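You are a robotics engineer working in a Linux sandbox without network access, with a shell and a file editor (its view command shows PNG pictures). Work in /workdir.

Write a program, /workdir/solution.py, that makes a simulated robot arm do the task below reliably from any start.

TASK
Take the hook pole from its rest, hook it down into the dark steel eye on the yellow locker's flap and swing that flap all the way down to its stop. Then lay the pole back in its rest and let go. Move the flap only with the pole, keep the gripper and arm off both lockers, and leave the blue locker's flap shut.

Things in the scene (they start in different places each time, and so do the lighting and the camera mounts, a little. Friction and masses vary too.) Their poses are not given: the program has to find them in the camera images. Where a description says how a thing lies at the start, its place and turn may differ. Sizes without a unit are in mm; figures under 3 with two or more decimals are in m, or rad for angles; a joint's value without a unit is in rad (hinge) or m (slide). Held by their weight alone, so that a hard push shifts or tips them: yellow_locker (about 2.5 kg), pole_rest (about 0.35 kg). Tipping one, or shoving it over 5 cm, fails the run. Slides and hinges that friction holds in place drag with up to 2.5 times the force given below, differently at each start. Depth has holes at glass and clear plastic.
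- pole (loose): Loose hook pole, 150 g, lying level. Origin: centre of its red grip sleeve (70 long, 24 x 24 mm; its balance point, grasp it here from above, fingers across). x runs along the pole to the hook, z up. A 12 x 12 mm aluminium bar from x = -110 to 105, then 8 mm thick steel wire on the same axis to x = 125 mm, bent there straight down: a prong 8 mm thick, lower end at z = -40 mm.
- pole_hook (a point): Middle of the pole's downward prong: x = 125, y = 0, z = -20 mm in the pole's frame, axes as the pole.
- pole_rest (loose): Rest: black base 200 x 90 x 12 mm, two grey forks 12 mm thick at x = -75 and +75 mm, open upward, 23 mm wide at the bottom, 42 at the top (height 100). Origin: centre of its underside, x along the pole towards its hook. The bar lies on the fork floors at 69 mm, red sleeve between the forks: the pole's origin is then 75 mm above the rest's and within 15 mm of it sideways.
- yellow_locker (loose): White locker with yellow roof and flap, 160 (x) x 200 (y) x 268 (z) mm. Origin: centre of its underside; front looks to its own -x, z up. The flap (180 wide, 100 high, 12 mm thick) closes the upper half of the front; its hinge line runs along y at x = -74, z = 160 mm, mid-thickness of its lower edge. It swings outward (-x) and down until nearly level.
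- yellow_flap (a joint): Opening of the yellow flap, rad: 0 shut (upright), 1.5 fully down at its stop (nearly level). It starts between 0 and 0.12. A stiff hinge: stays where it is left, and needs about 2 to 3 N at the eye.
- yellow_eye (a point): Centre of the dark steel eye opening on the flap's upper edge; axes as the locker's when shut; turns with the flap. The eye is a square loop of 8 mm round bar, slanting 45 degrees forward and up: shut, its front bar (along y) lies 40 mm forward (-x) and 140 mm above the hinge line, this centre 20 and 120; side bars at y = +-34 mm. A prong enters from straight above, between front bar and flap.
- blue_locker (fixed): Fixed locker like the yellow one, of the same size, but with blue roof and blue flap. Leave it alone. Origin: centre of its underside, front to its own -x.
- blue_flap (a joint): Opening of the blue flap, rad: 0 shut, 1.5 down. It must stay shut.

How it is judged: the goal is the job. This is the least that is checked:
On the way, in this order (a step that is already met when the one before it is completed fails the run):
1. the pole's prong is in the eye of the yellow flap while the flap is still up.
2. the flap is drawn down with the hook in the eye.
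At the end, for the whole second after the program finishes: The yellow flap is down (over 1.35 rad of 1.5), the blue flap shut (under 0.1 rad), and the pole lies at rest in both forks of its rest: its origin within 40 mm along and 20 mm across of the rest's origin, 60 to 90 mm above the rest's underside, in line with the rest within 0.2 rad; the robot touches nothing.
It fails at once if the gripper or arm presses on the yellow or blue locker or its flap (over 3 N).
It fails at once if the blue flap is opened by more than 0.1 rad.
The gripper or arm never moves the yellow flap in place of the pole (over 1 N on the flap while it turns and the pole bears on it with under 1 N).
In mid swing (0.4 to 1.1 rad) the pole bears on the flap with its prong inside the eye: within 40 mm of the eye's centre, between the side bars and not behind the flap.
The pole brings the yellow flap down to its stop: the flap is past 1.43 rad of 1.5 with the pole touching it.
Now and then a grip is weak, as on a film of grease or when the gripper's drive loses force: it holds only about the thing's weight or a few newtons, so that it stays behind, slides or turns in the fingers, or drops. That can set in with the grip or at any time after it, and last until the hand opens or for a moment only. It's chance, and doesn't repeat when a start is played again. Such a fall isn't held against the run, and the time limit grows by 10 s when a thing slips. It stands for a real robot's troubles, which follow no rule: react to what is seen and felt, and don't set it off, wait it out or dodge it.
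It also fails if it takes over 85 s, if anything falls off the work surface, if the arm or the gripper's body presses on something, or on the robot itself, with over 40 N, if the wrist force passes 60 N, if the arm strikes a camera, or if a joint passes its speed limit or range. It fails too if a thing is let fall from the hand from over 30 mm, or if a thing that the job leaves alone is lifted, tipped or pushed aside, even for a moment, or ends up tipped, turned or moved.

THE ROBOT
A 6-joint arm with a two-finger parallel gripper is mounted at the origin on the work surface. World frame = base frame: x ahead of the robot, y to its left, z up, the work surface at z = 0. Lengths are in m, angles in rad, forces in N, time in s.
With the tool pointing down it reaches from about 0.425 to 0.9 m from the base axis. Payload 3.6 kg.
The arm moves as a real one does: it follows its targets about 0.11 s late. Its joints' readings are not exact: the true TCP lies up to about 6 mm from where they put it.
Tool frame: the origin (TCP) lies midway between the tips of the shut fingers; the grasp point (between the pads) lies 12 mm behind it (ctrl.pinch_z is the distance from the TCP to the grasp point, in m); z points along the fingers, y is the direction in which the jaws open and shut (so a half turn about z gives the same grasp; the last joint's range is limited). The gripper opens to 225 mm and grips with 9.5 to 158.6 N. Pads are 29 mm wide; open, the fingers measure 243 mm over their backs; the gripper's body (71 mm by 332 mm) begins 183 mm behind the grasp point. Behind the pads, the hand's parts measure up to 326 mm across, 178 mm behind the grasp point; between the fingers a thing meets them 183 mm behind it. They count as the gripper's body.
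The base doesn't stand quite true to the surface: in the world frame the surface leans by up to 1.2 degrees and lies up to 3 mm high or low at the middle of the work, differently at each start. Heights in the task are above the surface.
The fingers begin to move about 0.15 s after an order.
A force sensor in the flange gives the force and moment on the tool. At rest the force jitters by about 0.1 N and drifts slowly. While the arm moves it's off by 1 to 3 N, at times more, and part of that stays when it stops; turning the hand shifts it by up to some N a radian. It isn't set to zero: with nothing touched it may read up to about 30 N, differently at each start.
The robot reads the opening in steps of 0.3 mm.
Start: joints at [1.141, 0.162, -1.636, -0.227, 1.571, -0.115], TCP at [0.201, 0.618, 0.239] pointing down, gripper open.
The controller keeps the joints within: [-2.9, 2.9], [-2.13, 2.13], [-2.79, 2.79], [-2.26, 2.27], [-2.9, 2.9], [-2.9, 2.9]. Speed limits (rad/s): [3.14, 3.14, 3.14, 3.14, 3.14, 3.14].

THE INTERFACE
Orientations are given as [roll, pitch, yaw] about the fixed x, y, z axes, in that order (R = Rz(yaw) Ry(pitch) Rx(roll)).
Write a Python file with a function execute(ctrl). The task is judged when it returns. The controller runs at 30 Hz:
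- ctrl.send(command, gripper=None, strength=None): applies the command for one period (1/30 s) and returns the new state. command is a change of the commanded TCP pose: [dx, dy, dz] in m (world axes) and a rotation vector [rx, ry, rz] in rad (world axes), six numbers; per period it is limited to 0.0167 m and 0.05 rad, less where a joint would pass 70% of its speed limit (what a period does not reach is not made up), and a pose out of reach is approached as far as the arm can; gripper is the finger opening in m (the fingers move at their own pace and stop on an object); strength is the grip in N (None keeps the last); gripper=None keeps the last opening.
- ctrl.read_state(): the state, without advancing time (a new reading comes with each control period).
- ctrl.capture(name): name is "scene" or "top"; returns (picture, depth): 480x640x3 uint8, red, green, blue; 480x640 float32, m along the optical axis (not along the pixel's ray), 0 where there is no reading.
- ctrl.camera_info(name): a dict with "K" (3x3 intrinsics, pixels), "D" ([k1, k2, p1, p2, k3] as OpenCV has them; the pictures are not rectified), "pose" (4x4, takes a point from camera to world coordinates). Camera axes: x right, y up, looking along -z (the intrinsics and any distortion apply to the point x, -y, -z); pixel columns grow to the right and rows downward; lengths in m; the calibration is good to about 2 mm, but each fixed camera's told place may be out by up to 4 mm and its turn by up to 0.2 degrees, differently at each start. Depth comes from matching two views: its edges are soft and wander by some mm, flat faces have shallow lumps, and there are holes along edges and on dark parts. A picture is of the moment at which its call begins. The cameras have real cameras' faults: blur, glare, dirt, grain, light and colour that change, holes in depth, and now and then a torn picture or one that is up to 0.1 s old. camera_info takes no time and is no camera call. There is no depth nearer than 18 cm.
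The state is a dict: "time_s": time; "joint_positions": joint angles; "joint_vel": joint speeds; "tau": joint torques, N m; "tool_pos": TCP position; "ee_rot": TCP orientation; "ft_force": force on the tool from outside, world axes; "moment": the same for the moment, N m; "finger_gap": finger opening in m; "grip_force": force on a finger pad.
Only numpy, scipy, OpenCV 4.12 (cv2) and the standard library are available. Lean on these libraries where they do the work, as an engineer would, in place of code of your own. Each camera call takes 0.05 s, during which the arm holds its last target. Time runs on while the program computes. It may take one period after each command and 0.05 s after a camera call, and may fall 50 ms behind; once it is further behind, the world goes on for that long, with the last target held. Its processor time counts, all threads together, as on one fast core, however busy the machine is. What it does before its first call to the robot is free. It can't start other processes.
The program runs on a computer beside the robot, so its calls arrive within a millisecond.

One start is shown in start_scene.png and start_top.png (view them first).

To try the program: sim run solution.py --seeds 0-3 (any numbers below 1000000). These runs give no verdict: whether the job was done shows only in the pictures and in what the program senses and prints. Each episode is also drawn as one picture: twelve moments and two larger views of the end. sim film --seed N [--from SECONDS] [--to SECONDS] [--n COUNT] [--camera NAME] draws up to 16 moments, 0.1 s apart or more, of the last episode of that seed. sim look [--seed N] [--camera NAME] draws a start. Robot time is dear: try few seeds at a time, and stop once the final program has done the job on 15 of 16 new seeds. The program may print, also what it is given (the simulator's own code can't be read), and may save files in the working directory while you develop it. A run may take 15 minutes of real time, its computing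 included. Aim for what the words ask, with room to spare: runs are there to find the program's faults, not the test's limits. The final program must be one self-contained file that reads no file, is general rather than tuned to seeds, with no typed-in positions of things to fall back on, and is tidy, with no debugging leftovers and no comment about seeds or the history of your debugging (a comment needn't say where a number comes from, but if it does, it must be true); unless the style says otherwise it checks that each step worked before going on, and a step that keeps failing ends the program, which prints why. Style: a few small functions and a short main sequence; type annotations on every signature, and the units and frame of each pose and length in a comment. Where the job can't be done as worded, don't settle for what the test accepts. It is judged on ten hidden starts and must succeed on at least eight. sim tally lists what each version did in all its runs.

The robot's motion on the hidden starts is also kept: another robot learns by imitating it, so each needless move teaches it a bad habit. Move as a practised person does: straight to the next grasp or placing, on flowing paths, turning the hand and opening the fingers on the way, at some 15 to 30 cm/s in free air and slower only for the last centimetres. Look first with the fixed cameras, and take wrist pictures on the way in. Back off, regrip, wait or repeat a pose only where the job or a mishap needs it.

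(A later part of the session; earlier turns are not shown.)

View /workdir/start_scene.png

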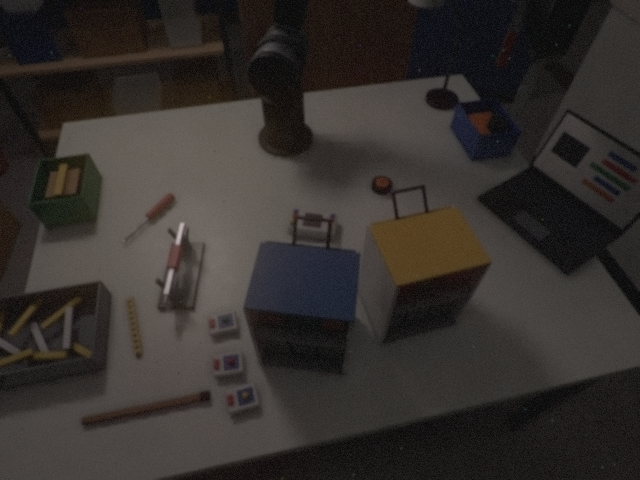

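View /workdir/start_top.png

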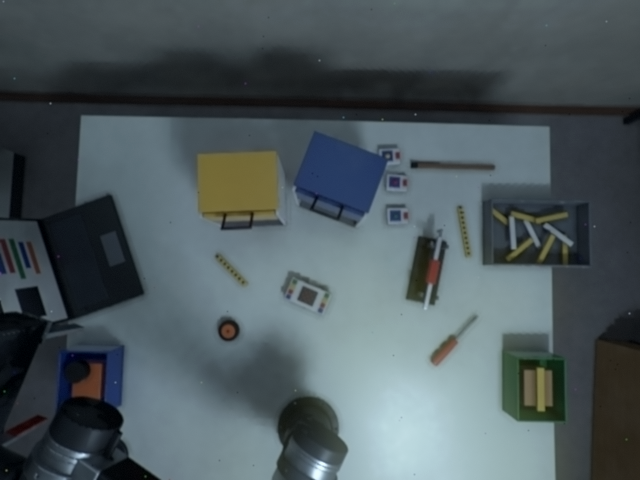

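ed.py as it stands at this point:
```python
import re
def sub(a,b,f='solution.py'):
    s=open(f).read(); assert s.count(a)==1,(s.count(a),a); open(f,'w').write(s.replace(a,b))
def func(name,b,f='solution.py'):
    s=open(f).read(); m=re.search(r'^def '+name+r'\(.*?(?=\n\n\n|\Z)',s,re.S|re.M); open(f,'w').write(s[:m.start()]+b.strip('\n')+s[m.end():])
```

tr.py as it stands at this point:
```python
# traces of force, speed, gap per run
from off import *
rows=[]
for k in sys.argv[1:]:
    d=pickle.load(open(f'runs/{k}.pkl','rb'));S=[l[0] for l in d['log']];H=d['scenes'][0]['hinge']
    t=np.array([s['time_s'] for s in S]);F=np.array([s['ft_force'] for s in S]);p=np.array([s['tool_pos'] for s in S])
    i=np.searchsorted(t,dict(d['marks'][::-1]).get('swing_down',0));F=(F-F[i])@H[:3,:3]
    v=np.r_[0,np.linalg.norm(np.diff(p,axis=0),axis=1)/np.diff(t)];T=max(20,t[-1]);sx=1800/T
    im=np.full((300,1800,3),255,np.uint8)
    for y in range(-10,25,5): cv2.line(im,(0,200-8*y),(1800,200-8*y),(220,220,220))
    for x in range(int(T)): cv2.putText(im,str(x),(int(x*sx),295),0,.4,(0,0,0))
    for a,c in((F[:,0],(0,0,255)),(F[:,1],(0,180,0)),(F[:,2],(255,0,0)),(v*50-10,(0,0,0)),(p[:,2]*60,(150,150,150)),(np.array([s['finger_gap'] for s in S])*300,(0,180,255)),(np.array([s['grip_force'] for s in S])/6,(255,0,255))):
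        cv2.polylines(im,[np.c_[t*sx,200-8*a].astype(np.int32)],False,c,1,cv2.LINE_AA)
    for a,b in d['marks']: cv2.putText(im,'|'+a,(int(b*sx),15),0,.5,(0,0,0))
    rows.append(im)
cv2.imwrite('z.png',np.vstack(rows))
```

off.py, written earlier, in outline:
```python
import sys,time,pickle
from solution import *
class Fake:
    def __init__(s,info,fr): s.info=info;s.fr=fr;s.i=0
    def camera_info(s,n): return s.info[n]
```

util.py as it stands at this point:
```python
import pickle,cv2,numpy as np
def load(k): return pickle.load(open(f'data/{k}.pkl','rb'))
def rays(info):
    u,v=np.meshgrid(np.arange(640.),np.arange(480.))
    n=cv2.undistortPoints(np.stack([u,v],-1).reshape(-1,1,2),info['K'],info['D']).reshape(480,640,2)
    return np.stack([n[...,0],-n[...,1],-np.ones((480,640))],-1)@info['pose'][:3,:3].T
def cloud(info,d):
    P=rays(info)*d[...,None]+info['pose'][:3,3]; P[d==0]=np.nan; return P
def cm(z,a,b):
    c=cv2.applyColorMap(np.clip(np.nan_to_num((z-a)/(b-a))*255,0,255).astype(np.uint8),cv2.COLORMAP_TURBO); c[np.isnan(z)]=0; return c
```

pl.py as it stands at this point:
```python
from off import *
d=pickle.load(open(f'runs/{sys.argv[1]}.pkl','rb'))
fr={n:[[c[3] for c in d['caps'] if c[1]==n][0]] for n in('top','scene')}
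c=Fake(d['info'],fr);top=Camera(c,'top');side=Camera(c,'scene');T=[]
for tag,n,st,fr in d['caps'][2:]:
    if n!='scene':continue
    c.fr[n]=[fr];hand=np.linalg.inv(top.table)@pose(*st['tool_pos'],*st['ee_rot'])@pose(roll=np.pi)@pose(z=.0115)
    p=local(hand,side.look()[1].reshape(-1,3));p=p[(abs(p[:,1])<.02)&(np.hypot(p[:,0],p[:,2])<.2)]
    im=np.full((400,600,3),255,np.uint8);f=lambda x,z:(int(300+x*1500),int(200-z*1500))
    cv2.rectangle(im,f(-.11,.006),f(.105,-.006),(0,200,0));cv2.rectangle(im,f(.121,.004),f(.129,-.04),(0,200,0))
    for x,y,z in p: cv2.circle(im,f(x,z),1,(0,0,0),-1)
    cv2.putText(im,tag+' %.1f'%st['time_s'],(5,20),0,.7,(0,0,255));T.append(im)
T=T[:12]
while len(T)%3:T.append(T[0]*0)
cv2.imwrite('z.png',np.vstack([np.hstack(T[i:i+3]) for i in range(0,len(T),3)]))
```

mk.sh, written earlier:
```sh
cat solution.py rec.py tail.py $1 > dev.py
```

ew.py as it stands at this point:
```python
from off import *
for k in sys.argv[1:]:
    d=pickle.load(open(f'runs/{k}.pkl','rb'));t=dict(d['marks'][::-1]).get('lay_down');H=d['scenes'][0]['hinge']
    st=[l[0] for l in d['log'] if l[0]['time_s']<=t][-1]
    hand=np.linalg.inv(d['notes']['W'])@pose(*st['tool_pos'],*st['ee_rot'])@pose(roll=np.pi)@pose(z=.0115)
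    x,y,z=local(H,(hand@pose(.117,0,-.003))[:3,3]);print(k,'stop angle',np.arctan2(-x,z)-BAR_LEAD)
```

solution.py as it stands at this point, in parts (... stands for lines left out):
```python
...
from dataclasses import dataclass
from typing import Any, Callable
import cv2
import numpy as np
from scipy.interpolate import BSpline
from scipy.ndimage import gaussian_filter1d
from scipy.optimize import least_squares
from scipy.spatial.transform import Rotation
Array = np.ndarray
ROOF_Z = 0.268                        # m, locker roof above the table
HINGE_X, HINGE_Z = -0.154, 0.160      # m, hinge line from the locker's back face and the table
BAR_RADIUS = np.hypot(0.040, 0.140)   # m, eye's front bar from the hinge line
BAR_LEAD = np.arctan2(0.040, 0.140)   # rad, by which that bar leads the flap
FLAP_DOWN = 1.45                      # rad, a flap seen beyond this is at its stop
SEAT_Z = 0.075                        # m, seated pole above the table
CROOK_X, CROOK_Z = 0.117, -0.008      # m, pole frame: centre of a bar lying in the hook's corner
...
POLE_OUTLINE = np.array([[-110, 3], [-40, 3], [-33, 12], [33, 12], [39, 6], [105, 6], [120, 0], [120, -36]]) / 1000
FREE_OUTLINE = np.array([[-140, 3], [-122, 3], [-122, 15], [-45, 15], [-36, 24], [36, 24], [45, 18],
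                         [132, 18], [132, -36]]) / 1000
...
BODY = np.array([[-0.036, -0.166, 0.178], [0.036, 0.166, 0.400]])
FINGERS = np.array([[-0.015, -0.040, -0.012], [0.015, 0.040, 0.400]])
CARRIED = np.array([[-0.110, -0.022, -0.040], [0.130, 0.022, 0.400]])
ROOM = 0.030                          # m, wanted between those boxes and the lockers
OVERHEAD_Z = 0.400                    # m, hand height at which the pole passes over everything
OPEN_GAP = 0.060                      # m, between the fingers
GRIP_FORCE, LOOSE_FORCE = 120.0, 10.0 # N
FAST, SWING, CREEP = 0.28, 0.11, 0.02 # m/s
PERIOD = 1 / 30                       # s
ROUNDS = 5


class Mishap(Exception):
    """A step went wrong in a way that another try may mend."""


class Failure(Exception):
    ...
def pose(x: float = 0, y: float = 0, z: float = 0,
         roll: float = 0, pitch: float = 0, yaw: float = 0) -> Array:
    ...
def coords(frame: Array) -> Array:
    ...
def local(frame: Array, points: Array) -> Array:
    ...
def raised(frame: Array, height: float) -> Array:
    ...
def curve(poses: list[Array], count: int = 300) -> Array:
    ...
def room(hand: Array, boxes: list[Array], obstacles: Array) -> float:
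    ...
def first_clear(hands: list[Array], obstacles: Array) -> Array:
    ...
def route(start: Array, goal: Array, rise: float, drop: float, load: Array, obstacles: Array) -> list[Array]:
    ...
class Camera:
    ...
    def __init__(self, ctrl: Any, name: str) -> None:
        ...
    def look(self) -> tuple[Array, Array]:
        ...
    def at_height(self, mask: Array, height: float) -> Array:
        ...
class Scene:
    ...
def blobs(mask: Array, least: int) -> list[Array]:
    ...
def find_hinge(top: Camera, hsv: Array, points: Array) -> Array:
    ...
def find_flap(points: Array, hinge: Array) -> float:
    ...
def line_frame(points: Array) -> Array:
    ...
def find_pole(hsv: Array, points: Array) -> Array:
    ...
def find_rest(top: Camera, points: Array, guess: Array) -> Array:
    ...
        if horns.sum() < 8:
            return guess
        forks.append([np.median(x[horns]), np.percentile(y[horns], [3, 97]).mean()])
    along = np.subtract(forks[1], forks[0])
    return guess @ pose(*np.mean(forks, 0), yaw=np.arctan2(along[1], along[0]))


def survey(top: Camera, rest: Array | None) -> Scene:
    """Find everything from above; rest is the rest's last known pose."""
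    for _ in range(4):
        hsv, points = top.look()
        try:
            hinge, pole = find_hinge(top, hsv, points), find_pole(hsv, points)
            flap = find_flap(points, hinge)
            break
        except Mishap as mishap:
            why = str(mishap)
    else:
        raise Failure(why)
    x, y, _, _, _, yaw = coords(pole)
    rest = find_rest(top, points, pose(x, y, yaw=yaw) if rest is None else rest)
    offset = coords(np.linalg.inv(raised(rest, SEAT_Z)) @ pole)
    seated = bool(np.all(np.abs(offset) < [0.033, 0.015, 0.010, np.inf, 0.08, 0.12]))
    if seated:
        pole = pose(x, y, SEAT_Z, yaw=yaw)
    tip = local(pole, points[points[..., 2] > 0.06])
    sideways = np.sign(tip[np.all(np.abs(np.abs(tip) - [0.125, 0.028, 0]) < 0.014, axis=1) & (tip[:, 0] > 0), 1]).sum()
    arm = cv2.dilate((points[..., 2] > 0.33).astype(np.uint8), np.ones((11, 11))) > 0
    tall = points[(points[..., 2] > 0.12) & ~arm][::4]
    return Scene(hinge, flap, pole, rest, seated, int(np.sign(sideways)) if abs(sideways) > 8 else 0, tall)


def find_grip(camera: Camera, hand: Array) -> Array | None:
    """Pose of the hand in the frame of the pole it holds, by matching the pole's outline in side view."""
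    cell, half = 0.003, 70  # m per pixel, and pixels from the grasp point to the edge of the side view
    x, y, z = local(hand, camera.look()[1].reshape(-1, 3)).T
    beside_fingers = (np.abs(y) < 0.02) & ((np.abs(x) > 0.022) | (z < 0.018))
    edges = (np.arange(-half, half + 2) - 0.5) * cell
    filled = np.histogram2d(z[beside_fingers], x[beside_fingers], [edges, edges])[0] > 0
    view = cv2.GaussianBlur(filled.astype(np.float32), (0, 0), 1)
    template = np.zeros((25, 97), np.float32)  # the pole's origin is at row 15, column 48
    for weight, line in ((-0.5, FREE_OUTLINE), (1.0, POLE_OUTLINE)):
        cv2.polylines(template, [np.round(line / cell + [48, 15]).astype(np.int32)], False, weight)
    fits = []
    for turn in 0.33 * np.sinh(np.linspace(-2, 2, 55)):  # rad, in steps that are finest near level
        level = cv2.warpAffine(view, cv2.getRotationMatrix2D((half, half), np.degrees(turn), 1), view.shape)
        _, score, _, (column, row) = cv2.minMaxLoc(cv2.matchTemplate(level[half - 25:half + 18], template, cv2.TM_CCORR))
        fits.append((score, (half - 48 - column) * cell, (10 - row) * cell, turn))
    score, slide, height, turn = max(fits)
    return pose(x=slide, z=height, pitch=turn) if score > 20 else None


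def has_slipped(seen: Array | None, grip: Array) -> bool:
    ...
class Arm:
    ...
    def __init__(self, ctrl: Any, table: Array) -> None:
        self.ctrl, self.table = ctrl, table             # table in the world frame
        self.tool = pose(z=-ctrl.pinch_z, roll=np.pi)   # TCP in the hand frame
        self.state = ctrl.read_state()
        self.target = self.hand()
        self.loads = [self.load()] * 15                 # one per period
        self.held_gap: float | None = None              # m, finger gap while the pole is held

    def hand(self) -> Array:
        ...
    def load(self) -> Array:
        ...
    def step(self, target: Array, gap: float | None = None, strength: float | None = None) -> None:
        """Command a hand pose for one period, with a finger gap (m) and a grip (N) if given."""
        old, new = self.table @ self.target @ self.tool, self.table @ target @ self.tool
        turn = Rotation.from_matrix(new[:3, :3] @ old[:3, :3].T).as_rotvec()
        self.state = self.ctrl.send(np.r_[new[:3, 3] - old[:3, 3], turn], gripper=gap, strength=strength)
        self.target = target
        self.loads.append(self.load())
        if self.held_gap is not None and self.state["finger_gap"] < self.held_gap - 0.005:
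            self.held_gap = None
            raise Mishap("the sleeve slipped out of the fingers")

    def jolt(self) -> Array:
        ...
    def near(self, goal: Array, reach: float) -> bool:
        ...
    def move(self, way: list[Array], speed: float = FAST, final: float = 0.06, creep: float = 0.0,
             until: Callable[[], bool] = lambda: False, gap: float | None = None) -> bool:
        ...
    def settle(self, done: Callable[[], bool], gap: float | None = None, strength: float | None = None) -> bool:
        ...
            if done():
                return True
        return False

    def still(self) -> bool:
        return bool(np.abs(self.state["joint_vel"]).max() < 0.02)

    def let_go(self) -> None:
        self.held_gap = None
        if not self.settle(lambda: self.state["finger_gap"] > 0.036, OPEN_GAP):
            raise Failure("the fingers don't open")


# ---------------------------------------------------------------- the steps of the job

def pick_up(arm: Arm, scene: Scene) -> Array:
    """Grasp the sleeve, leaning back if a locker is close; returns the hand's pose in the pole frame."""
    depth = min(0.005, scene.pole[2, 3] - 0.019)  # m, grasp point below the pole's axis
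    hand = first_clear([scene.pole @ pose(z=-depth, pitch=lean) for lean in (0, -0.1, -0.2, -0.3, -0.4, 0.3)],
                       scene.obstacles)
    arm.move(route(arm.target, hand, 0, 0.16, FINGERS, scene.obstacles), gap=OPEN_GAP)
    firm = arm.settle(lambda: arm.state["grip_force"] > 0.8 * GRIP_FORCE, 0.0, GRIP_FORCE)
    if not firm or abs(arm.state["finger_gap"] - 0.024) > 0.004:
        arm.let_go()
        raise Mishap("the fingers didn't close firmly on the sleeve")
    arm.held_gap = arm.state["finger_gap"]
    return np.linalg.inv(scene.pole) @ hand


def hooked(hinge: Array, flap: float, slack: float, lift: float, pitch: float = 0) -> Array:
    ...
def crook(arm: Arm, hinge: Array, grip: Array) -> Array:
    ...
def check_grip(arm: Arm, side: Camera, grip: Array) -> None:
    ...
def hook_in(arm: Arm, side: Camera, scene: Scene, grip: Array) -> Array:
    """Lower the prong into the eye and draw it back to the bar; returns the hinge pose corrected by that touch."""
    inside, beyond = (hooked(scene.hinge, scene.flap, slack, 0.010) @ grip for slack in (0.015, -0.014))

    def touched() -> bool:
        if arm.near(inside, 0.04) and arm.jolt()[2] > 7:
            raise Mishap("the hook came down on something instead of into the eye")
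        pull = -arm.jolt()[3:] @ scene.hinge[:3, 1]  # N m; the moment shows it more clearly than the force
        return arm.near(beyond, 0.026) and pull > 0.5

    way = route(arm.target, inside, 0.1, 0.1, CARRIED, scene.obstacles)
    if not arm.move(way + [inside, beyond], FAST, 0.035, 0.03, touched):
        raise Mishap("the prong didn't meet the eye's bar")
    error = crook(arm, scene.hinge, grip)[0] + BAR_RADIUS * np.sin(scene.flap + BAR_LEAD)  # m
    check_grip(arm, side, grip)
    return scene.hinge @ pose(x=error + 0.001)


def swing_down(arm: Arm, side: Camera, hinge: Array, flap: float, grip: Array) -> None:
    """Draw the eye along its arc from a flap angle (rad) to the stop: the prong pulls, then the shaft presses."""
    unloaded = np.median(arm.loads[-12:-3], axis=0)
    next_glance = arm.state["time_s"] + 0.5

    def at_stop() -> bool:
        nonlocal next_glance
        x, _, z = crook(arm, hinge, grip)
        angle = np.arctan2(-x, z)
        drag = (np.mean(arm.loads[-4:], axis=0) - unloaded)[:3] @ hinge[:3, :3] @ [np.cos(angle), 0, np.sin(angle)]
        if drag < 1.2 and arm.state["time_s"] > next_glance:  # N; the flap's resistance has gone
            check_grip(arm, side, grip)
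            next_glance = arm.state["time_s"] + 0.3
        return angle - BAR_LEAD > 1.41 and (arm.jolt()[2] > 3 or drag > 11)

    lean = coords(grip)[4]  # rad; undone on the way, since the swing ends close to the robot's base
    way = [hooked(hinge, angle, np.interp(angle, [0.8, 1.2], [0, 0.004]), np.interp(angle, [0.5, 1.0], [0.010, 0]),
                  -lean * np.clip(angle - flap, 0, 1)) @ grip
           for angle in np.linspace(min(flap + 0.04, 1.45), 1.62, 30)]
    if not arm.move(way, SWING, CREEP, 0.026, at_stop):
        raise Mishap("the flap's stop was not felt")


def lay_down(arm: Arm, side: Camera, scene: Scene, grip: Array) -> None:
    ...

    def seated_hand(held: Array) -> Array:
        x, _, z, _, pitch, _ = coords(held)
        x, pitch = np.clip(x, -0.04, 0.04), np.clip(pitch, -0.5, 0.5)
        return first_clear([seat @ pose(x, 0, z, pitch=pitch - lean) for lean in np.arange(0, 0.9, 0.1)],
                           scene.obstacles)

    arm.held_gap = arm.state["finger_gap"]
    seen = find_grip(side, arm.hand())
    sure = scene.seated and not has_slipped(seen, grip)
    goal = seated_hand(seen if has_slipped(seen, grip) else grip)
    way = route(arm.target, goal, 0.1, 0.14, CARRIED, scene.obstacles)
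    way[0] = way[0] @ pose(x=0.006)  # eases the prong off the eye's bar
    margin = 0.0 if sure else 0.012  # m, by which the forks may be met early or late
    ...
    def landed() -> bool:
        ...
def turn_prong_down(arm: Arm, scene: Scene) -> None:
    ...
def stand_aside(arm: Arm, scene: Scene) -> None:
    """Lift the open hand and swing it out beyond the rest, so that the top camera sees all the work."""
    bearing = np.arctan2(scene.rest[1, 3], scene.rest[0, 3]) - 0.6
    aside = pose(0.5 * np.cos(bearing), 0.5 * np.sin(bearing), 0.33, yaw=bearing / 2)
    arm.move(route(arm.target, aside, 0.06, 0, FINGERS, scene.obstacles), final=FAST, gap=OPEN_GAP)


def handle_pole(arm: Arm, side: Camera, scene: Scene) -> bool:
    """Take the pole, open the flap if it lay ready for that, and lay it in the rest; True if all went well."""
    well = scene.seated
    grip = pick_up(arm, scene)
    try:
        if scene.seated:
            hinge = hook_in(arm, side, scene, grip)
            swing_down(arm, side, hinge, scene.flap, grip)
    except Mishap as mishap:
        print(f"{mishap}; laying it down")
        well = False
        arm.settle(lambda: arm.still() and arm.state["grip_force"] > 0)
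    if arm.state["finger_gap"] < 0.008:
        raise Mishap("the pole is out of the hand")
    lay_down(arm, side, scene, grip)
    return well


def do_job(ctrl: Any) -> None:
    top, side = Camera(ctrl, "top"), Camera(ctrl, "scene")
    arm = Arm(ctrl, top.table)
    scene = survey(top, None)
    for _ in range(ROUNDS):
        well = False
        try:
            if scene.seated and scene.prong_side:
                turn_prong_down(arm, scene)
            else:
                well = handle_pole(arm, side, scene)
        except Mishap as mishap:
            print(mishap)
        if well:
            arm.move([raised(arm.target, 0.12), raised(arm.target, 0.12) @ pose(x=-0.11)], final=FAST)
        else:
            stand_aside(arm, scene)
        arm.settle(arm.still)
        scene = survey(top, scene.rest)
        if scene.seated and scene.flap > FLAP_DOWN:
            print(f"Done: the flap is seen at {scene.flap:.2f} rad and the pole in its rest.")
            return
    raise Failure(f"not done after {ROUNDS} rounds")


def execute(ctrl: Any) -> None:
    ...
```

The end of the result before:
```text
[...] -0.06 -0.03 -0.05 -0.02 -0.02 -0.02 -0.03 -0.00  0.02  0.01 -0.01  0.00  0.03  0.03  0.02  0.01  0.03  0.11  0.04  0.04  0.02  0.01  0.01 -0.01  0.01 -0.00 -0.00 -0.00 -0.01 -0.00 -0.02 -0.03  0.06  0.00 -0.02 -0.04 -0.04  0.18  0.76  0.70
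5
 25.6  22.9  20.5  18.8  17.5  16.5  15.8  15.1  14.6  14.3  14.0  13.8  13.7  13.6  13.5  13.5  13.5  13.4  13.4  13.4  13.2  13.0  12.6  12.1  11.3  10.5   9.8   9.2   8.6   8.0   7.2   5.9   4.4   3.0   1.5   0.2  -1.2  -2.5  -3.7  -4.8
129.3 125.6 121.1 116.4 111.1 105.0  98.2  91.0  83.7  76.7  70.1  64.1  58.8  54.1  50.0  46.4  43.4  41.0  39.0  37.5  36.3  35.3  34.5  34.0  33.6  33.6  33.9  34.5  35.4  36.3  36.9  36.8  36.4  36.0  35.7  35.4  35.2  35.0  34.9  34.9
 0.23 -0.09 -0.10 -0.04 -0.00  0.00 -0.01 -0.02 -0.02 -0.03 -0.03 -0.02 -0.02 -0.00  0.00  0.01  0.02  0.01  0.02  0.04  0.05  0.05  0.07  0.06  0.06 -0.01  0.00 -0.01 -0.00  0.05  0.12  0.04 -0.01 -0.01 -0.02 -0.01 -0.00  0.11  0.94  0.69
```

```bash
cd /workdir; cat > e4.py <<'E'
from ed import *
sub('(0.015, -0.014))','(0.013, -0.020))')
sub('arm.near(beyond, 0.026)','arm.near(beyond, 0.032)')
sub('FAST, 0.035, 0.03, touched','FAST, 0.04, 0.034, touched')
sub('[0, 0.004]','[0, 0.005]')
E
python3 e4.py
cat > mkf.sh <<'E'
# usage: mkf.sh phase delay kind
cat > fault.py <<F
def fault(r):
    send=r.send; st={'t0':None,'over':False}
    def s2(cmd,gripper=None,strength=None):
        now=r.read_state()['time_s']
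        if st['t0'] is None and r.tag=='$1': st['t0']=now+$2
        if st['t0'] is not None and now>st['t0'] and not st['over']:
            if '$3'=='drop':
                if now<st['t0']+.35: gripper=.034
                else: gripper=0.;st['over']=True
            elif '$3'=='loose':
                if gripper is not None and gripper>.05: st['over']=True
                else: gripper=.0243;strength=9.5
            else:
                if gripper is not None and gripper>.05: st['over']=True
                else: strength=9.5
        return send(cmd,gripper=gripper,strength=strength)
    r.send=s2
F
sh mk.sh fault.py
E
sh mkf.sh hook_in 0 drop; sim run dev.py --seeds 6-6; sh mkf.sh hook_in 1.6 drop; sim run dev.py --seeds 7-7;  sh mkf.sh swing_down 0.3 weak; sim run dev.py --seeds 2-2
```

```text
seed 6: ran (24.15 s)
  peaks (forces smoothed over 0.04 s; joint_speed as a share of its limit): {'wrist_N': 7.96, 'joint_speed': 0.31}
  printed:
      0.1 survey hinge [ 0.615 -0.046  0.157] flap 0.025 pole [ 0.416 -0.298  0.075  0.     0.     0.287] in rest [ 0.006  0.003 -0.002] True 0
    the sleeve slipped out of the fingers; laying it down
    the pole is out of the hand
      9.1 survey hinge [ 0.615 -0.046  0.149] flap 0.029 pole [ 0.416 -0.3    0.075  0.     0.     0.281] in rest [ 0.005  0.001 -0.011] True 0
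      15.8 find_grip [-0.006 -0.003 -0.024]
      15.8 hook_in -5.0
      18.8 find_grip [ 0.003 -0.003  0.   ]
      22.9 survey hinge [ 0.614 -0.046  0.153] flap 1.504 pole [ 0.417 -0.302  0.075  0.     0.     0.288] in rest [ 0.005 -0.    -0.007] True 0
    Done: the flap is seen at 1.50 rad and the pole in its rest.
    [('pick_up', 0.1), ('hook_in', 5.2), ('stand_aside', 6.8), ('pick_up', 9.1), ('hook_in', 12.3), ('swing_down', 15.8), ('lay_down', 18.7)]
    saved run 9
seed 6 drawn, picture: /workdir/pics/film_21_6.png
1 run
seed 7: ran (72.89 s, 0.07 s of it while the program computed)
  peaks (forces smoothed over 0.04 s; joint_speed as a share of its limit): {'wrist_N': 13.49, 'joint_speed': 0.4}
  printed:
      0.1 survey hinge [0.54  0.252 0.172] flap 0.040 pole [ 0.427 -0.432  0.075  0.     0.    -0.009] in rest [-0.     0.002  0.034] True 0
    the sleeve slipped out of the fingers; laying it down
    the pole is out of the hand
      12.1 survey hinge [0.54  0.25  0.206] flap 0.035 pole [ 0.418 -0.188  0.013  0.     0.006  0.275] in rest [-0.019  0.246  0.319] False 0
      15.9 find_grip [-0.006  0.009  0.   ]
      18.2 find_grip [0.006 0.009 0.   ]
      23.2 survey hinge [0.54  0.25  0.203] flap 0.039 pole [ 0.434 -0.439  0.075  0.     0.    -0.035] in rest [ 0.005 -0.002 -0.001] True 0
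    the prong didn't meet the eye's bar; laying it down
      31.7 find_grip [ 0.003 -0.003  0.   ]
      39.2 survey hinge [0.541 0.25  0.195] flap 0.043 pole [ 0.435 -0.441  0.075  0.     0.    -0.024] in rest [ 0.008 -0.003  0.011] True 0
    the prong didn't meet the eye's bar; laying it down
      47.7 find_grip [ 0.    -0.003 -0.024]
      55.4 survey hinge [0.541 0.25  0.192] flap 0.046 pole [ 0.436 -0.444  0.075  0.     0.    -0.013] in rest [ 0.009 -0.003  0.012] True 0
    the prong didn't meet the eye's bar; laying it down
      63.9 find_grip [ 0.006 -0.003  0.   ]
      71.5 survey hinge [0.54  0.251 0.189] flap 0.051 pole [ 0.434 -0.447  0.075  0.     0.    -0.008] in rest [ 0.006 -0.003  0.019] True -1
    Stopped: not done after 5 rounds.
    [('pick_up', 0.1), ('hook_in', 5.7), ('stand_aside', 9.0), ('pick_up', 12.1), ('lay_down', 15.9), ('stand_aside', 20.5), ('pick_up', 23.2), ('hook_in', 26.4), ('lay_down', 31.6), ('stand_aside', 36.5), ('pick_up', 39.2), ('hook_in', 42.5), ('lay_down', 47.7), ('stand_aside', 52.6), ('pick_up', 55.4), ('hook_in', 58.6), ('lay_down', 63.8), ('stand_aside', 68.8)]
    saved run 10
seed 7 drawn, picture: /workdir/pics/film_22_7.png
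1 run
seed 2: ran (34.36 s, 0.11 s of it while the program computed)
  peaks (forces smoothed over 0.04 s; joint_speed as a share of its limit): {'wrist_N': 11.71, 'joint_speed': 0.3}
  printed:
      0.2 survey hinge [0.675 0.112 0.104] flap 0.061 pole [ 0.481 -0.301  0.075  0.     0.     0.104] in rest [-0.003  0.002  0.008] True 0
      9.3 find_grip [ 0.003 -0.003  0.   ]
      9.3 hook_in -3.9
    the flap's stop was not felt; laying it down
      13.1 find_grip None
      19.0 survey hinge [0.672 0.111 0.108] flap 1.112 pole [ 0.489 -0.303  0.075  0.     0.     0.103] in rest [ 0.005  0.    -0.024] True 0
      25.6 find_grip [ 0.006 -0.003  0.   ]
      25.6 hook_in -2.9
      27.3 find_grip [ 0.009 -0.003  0.   ]
      33.0 survey hinge [0.67  0.112 0.097] flap 1.520 pole [ 0.49  -0.304  0.075  0.     0.     0.076] in rest [ 0.006 -0.001 -0.038] True 0
    Done: the flap is seen at 1.52 rad and the pole in its rest.
    [('pick_up', 0.2), ('hook_in', 5.3), ('swing_down', 9.3), ('lay_down', 13.1), ('stand_aside', 16.4), ('pick_up', 19.0), ('hook_in', 22.2), ('swing_down', 25.6), ('lay_down', 27.2)]
    saved run 11
seed 2 drawn, picture: /workdir/pics/film_23_2.png
1 run
```

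View /workdir/pics/film_22_7.png

```bash
cd /workdir; sim film --seed 2 --from 9.5 --to 17 --n 16; python3 tr.py 9 11; cp z.png z3.png; cat > sv.py <<'E'
from off import *
from util import cm
d=pickle.load(open(f'runs/{sys.argv[1]}.pkl','rb'));caps=[c for c in d['caps'] if c[1]=='top']
c=Fake(d['info'],{'top':[caps[0][3]]});top=Camera(c,'top');T=[]
for cp in caps[1:7]:
    c.fr['top']=[cp[3]];hsv,p=top.look();P=find_pole(hsv,p)
    dd=np.nan_to_num(np.linalg.norm(p-P[:3,3],axis=-1),nan=9);v,u=np.unravel_index(dd.argmin(),dd.shape)
    f=lambda a:cv2.resize(a[v-55:v+45,u-40:u+40],None,fx=4,fy=4,interpolation=cv2.INTER_NEAREST)
    T.append(np.vstack([f(cp[3][0][...,::-1]),f(cm(p[...,2],-.01,.11))]))
cv2.imwrite('z.png',np.hstack(T))
E
python3 sv.py 10
```

View /workdir/z.png

View /workdir/z3.png

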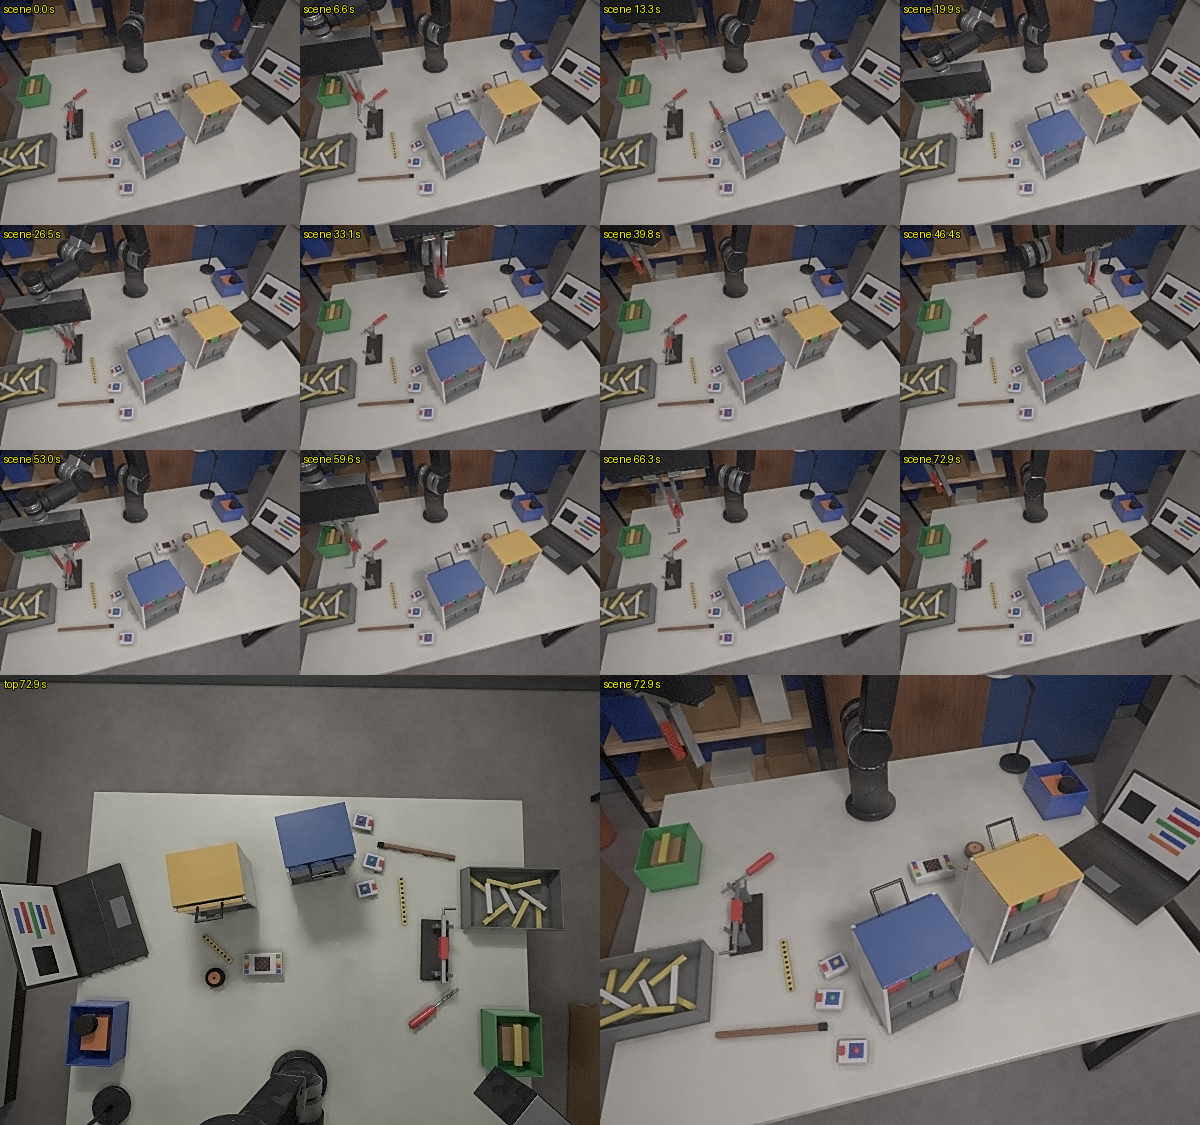

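```text
picture: /workdir/pics/part_0_2.png
```

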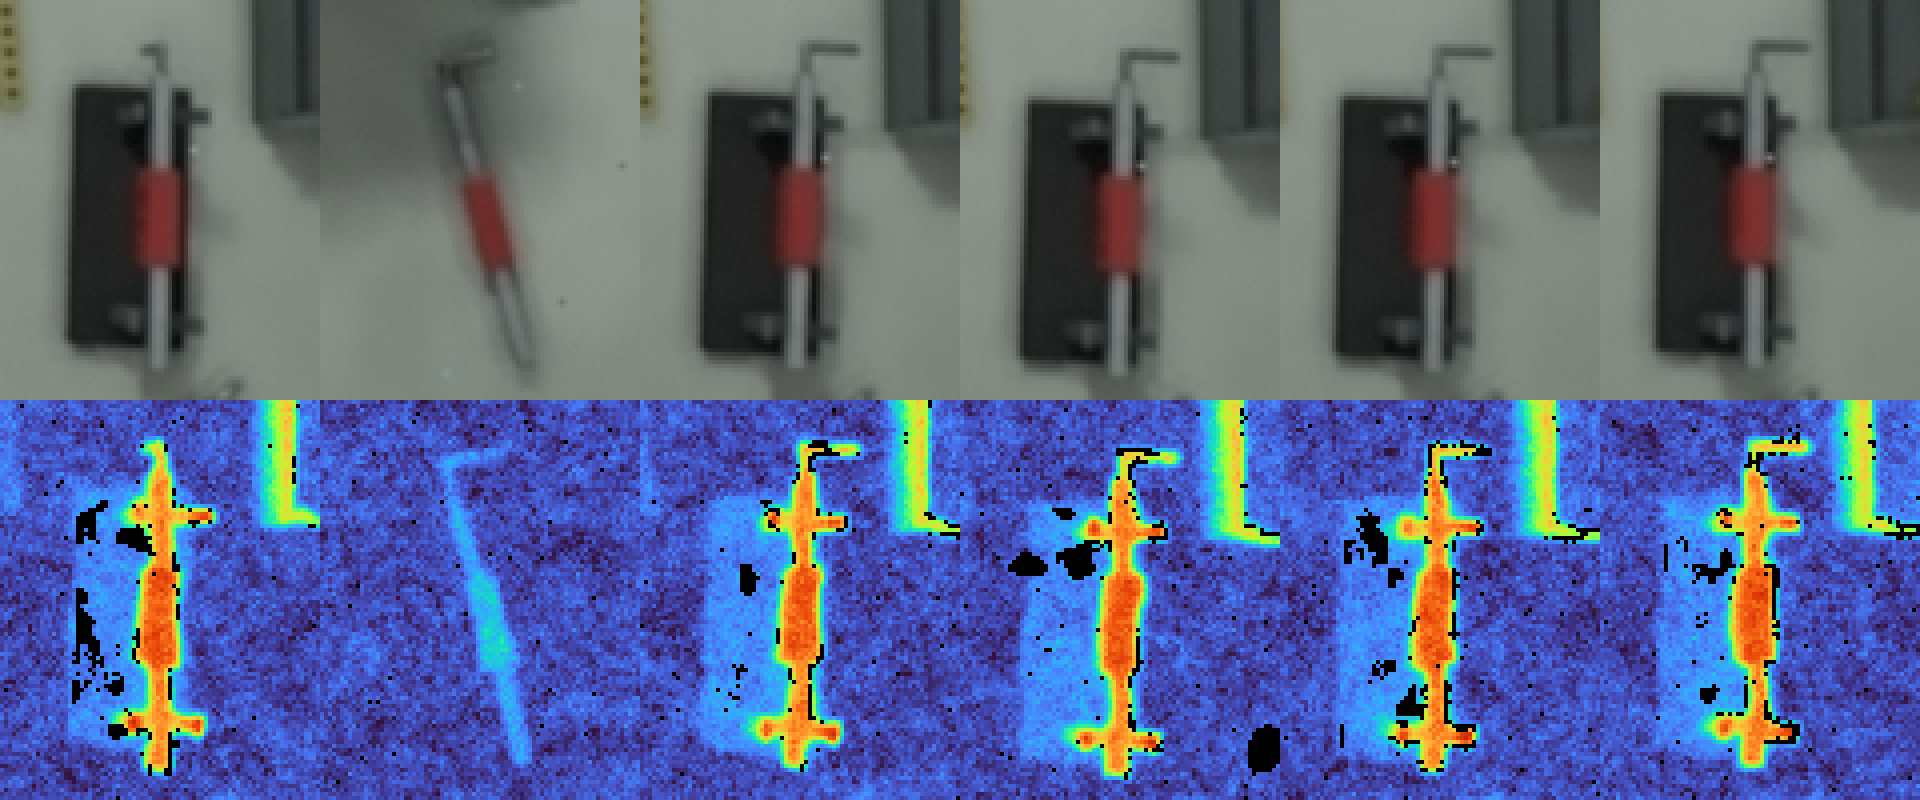

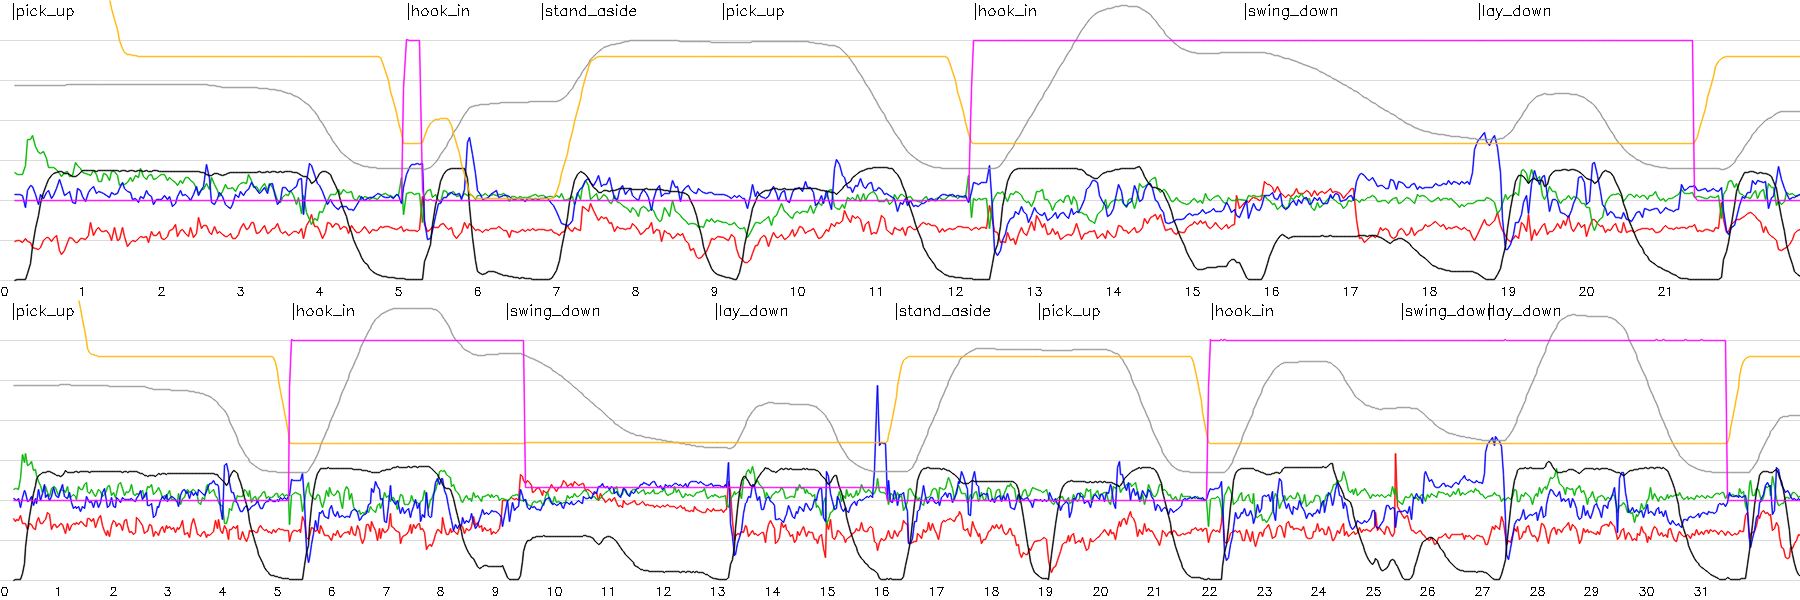

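View /workdir/pics/part_0_2.png

```bash
cd /workdir; python3 pl.py 11
```

View /workdir/z.png

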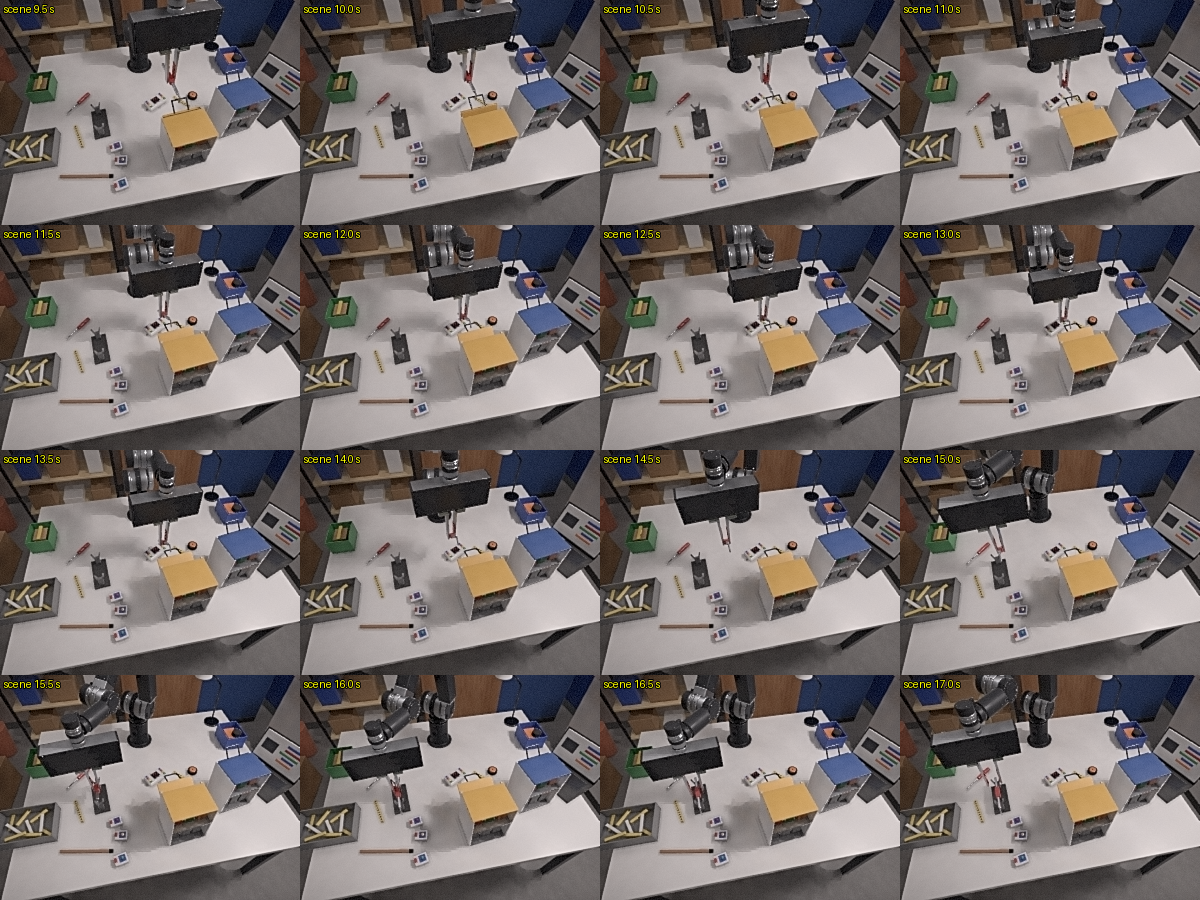

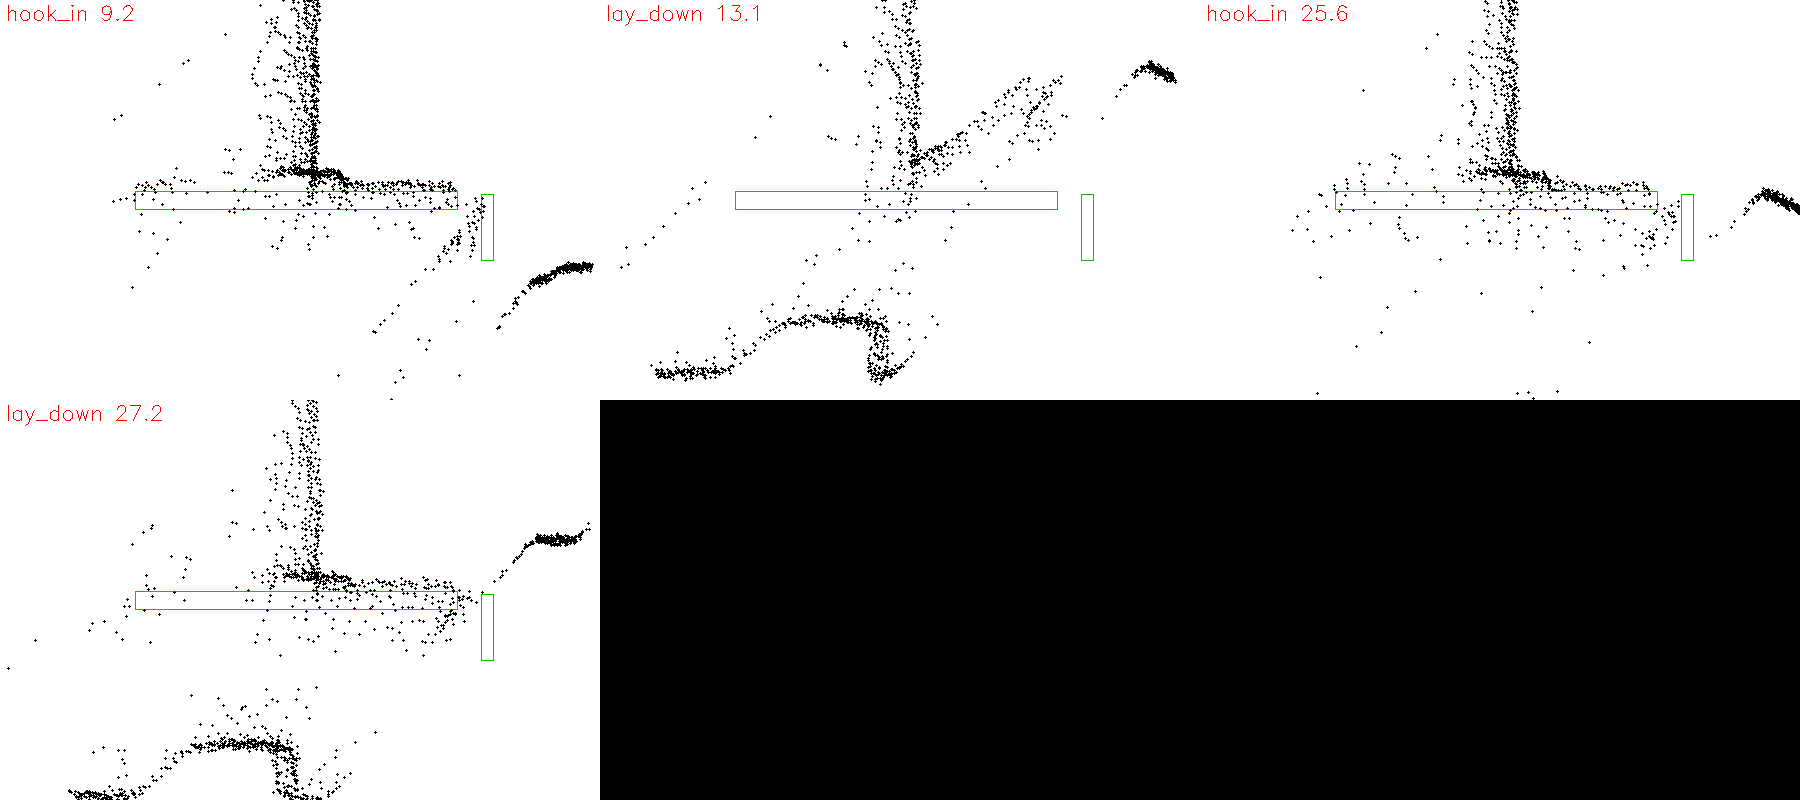

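```bash
cd /workdir; cat > e5.py <<'E'
from ed import *
sub('score > 20','score > 14')
sub('''    tip = local(pole, points[points[..., 2] > 0.06])
    sideways = np.sign(tip[np.all(np.abs(np.abs(tip) - [0.125, 0.028, 0]) < 0.014, axis=1) & (tip[:, 0] > 0), 1]).sum()
''','')
sub('int(np.sign(sideways)) if abs(sideways) > 8 else 0, tall)','find_prong_side(top, points, pole) if seated else 0, tall)')
sub('def survey(','''def find_prong_side(top: Camera, points: Array, pole: Array) -> int:
    """+1 or -1 if a seated pole's prong sticks out along its +y or -y, else 0."""
    x, y, _ = local(pole, top.at_height(~(points[..., 2] < 0.04), SEAT_Z)).T  # thin wire reads low, or not at all
    for side in (1, -1):
        beside = x[np.abs(side * y - 0.029) < 0.011]
        if np.sum(np.abs(beside - 0.125) < 0.011) - np.sum(np.abs(np.abs(beside - 0.125) - 0.022) < 0.011) > 8:
            return side
    return 0


def survey(''')
sub('''        self.held_gap: float | None = None              # m, finger gap while the pole is held
''','''        self.least_gap = self.least_grip = -np.inf      # m and N, below which the hold on the pole is lost
''')
sub('''        if self.held_gap is not None and self.state["finger_gap"] < self.held_gap - 0.005:
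            self.held_gap = None
            raise Mishap("the sleeve slipped out of the fingers")
''','''        if self.state["finger_gap"] < self.least_gap or self.state["grip_force"] < self.least_grip:
            self.watch_hold(False)
            raise Mishap("the hold on the pole gave way")

    def watch_hold(self, held: bool, firmly: bool = False) -> None:
        """From now on, make it a mishap if the fingers close further (held) or lose their force (firmly)."""
        self.least_gap = self.state["finger_gap"] - 0.005 if held else -np.inf
        self.least_grip = 0.25 * GRIP_FORCE if firmly else -np.inf
''')
sub('''    def let_go(self) -> None:
        self.held_gap = None
''','''    def empty(self) -> bool:
        return bool(self.state["finger_gap"] < 0.008)

    def let_go(self) -> None:
        self.watch_hold(False)
''')
sub('''    arm.held_gap = arm.state["finger_gap"]
    return np''','''    arm.watch_hold(True, firmly=True)
    return np''')
sub('''gap=OPEN_GAP)
    firm =''','''gap=OPEN_GAP)
    if np.abs(np.linalg.inv(hand) @ arm.hand() - np.eye(4)).max() > 0.05:
        raise Failure("the pole lies out of the arm's reach")
    firm =''')
sub('''    next_glance = arm.state["time_s"] + 0.5

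    def at_stop() -> bool:
        nonlocal next_glance
''','''    glance_time, glance_angle = arm.state["time_s"] + 0.5, flap + BAR_LEAD + 0.9  # s and rad

    def at_stop() -> bool:
        nonlocal glance_time, glance_angle
''')
sub('''        if drag < 1.2 and arm.state["time_s"] > next_glance:  # N; the flap's resistance has gone
            check_grip(arm, side, grip)
            next_glance = arm.state["time_s"] + 0.3
''','''        if angle > glance_angle or (drag < 1.2 and arm.state["time_s"] > glance_time):  # midway, or if no drag
            check_grip(arm, side, grip)
            glance_time, glance_angle = arm.state["time_s"] + 0.3, max(glance_angle, angle + 0.6)
''')
func('lay_down','''
def seated_hand(scene: Scene, grip: Array) -> Array:
    """Hand pose that puts the pole in its rest, as nearly as the forks and the lockers allow."""
    seat = scene.pole if scene.seated else raised(scene.rest, SEAT_Z)
    x, _, z, _, pitch, _ = coords(grip)
    x, pitch = np.clip(x, -0.04, 0.04), np.clip(pitch, -0.5, 0.5)
    return first_clear([seat @ pose(x, 0, z, pitch=pitch - lean) for lean in np.arange(0, 0.9, 0.1)], scene.obstacles)


def lay_down(arm: Arm, side: Camera, scene: Scene, grip: Array, well: bool) -> None:
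    """Lift the pole clear, carry it to the rest, lower it onto the forks and let go."""
    arm.watch_hold(True)
    seen = find_grip(side, arm.hand())
    shifted = has_slipped(seen, grip)
    goal = seated_hand(scene, seen if shifted else grip)
    way = route(arm.target, goal, 0.1, 0.14, CARRIED, scene.obstacles)
    way[0] = way[0] @ pose(x=0.006)  # eases the prong off the eye's bar

    def landed() -> bool:
        return arm.near(goal, 0.09) and arm.jolt()[2] > 6

    if well and not shifted:
        arm.move(way, FAST, CREEP, 0.003, lambda: arm.near(goal, 0.03) and landed())
    else:  # look again above the rest, then feel for the forks
        arm.move(way[:-3] + [raised(goal, 0.13)], final=FAST)
        arm.settle(arm.still)
        seen = find_grip(side, arm.hand())
        goal = goal if seen is None else seated_hand(scene, seen)
        floor = raised(goal, -0.012)
        if arm.move([raised(goal, 0.1), floor], 0.08, CREEP, 0.02, landed) and not arm.near(goal, 0.015):
            arm.step(arm.target, strength=LOOSE_FORCE)  # one end is down: let the pole pivot level
            arm.move([floor], 2 * CREEP, CREEP, 0.015, landed)
    arm.let_go()
''')
sub('''arm.still() and arm.state["grip_force"] > 0)
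    if arm.state["finger_gap"] < 0.008:''','''arm.empty() or (arm.still() and arm.state["grip_force"] > 0))
    if arm.empty():''')
sub('''        print(f"{mishap}; laying it down")
        well = False
''','''        print(f"Mishap: {mishap}.")
        well = False
''')
sub('print(mishap)','print(f"Mishap: {mishap}.")')
sub('''    lay_down(arm, side, scene, grip)
''','''    lay_down(arm, side, scene, grip, well)
''')
sub('if scene.seated and scene.flap > FLAP_DOWN','if scene.seated and not scene.prong_side and scene.flap > FLAP_DOWN')
sub('if scene.seated and scene.prong_side:','if scene.prong_side:')
sub('ROUNDS = 5','ROUNDS = 6')
E
python3 e5.py; cat > re_.py <<'E'
from off import *
import solution,os,inspect
src=inspect.getsource(find_grip).replace('return pose(x=slide, z=height, pitch=turn) if score > 14 else None','return np.array([score,slide,height,turn])')
g=dict(vars(solution));exec(src,g)
for k in sys.argv[1:]:
    d=pickle.load(open(f'runs/{k}.pkl','rb'))
    c=Fake(d['info'],{n:[[c[3] for c in d['caps'] if c[1]==n][0]] for n in('top','scene')});top=Camera(c,'top');side=Camera(c,'scene');rest=None;o=[]
    for tag,n,st,fr in d['caps'][2:]:
        c.fr[n]=[fr];hand=np.linalg.inv(top.table)@pose(*st['tool_pos'],*st['ee_rot'])@pose(roll=np.pi)@pose(z=.0115)
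        if n=='scene': o.append(str(g['find_grip'](side,hand).round(2)))
        else:
            try: s=survey(top,rest);rest=s.rest;o.append(f'side {s.prong_side}')
            except Failure as e: o.append(str(e))
    print(k,*o)
E
python3 re_.py 1 2 3 5 6 7 8 9 10 11
```

```text
1 side 0 [43.    0.   -0.   -0.02] [32.36  0.02 -0.    0.  ] side 0
2 side 0 [36.27  0.   -0.   -0.02] [29.08  0.    0.    0.  ] side 0
3 side 0 [42.21 -0.01 -0.    0.  ] [42.93 -0.01 -0.   -0.02] [41.14 -0.   -0.    0.  ] side 0
5 side 0 [36.87  0.   -0.   -0.21] [26.93  0.   -0.   -0.21] side 0
6 side 0 [46.22 -0.01 -0.   -0.02] [41.6 -0.  -0.   0. ] side 0
7 side 0 [35.18 -0.01 -0.    0.  ] [27.05 -0.01 -0.01  0.  ] side 0
8 side 0 [36.68 -0.   -0.   -0.02] [30.47 -0.01 -0.    0.  ] [31.41 -0.   -0.    0.  ] [32.06 -0.01 -0.    0.  ] side 0
9 side 0 side 0 [36.76 -0.01 -0.   -0.02] [35.34  0.   -0.    0.  ] side 0
10 side 0 side 0 [37.35 -0.01  0.01  0.  ] [36.23  0.01  0.01  0.  ] side -1 [42.97  0.   -0.    0.  ] side -1 [40.89  0.   -0.   -0.02] side -1 [43.29  0.01 -0.    0.  ] side -1
11 side 0 [41.3  0.  -0.   0. ] [18.28  0.    0.01  0.81] side 0 [32.78  0.01 -0.    0.  ] [34.04  0.01 -0.    0.  ] side 0
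```

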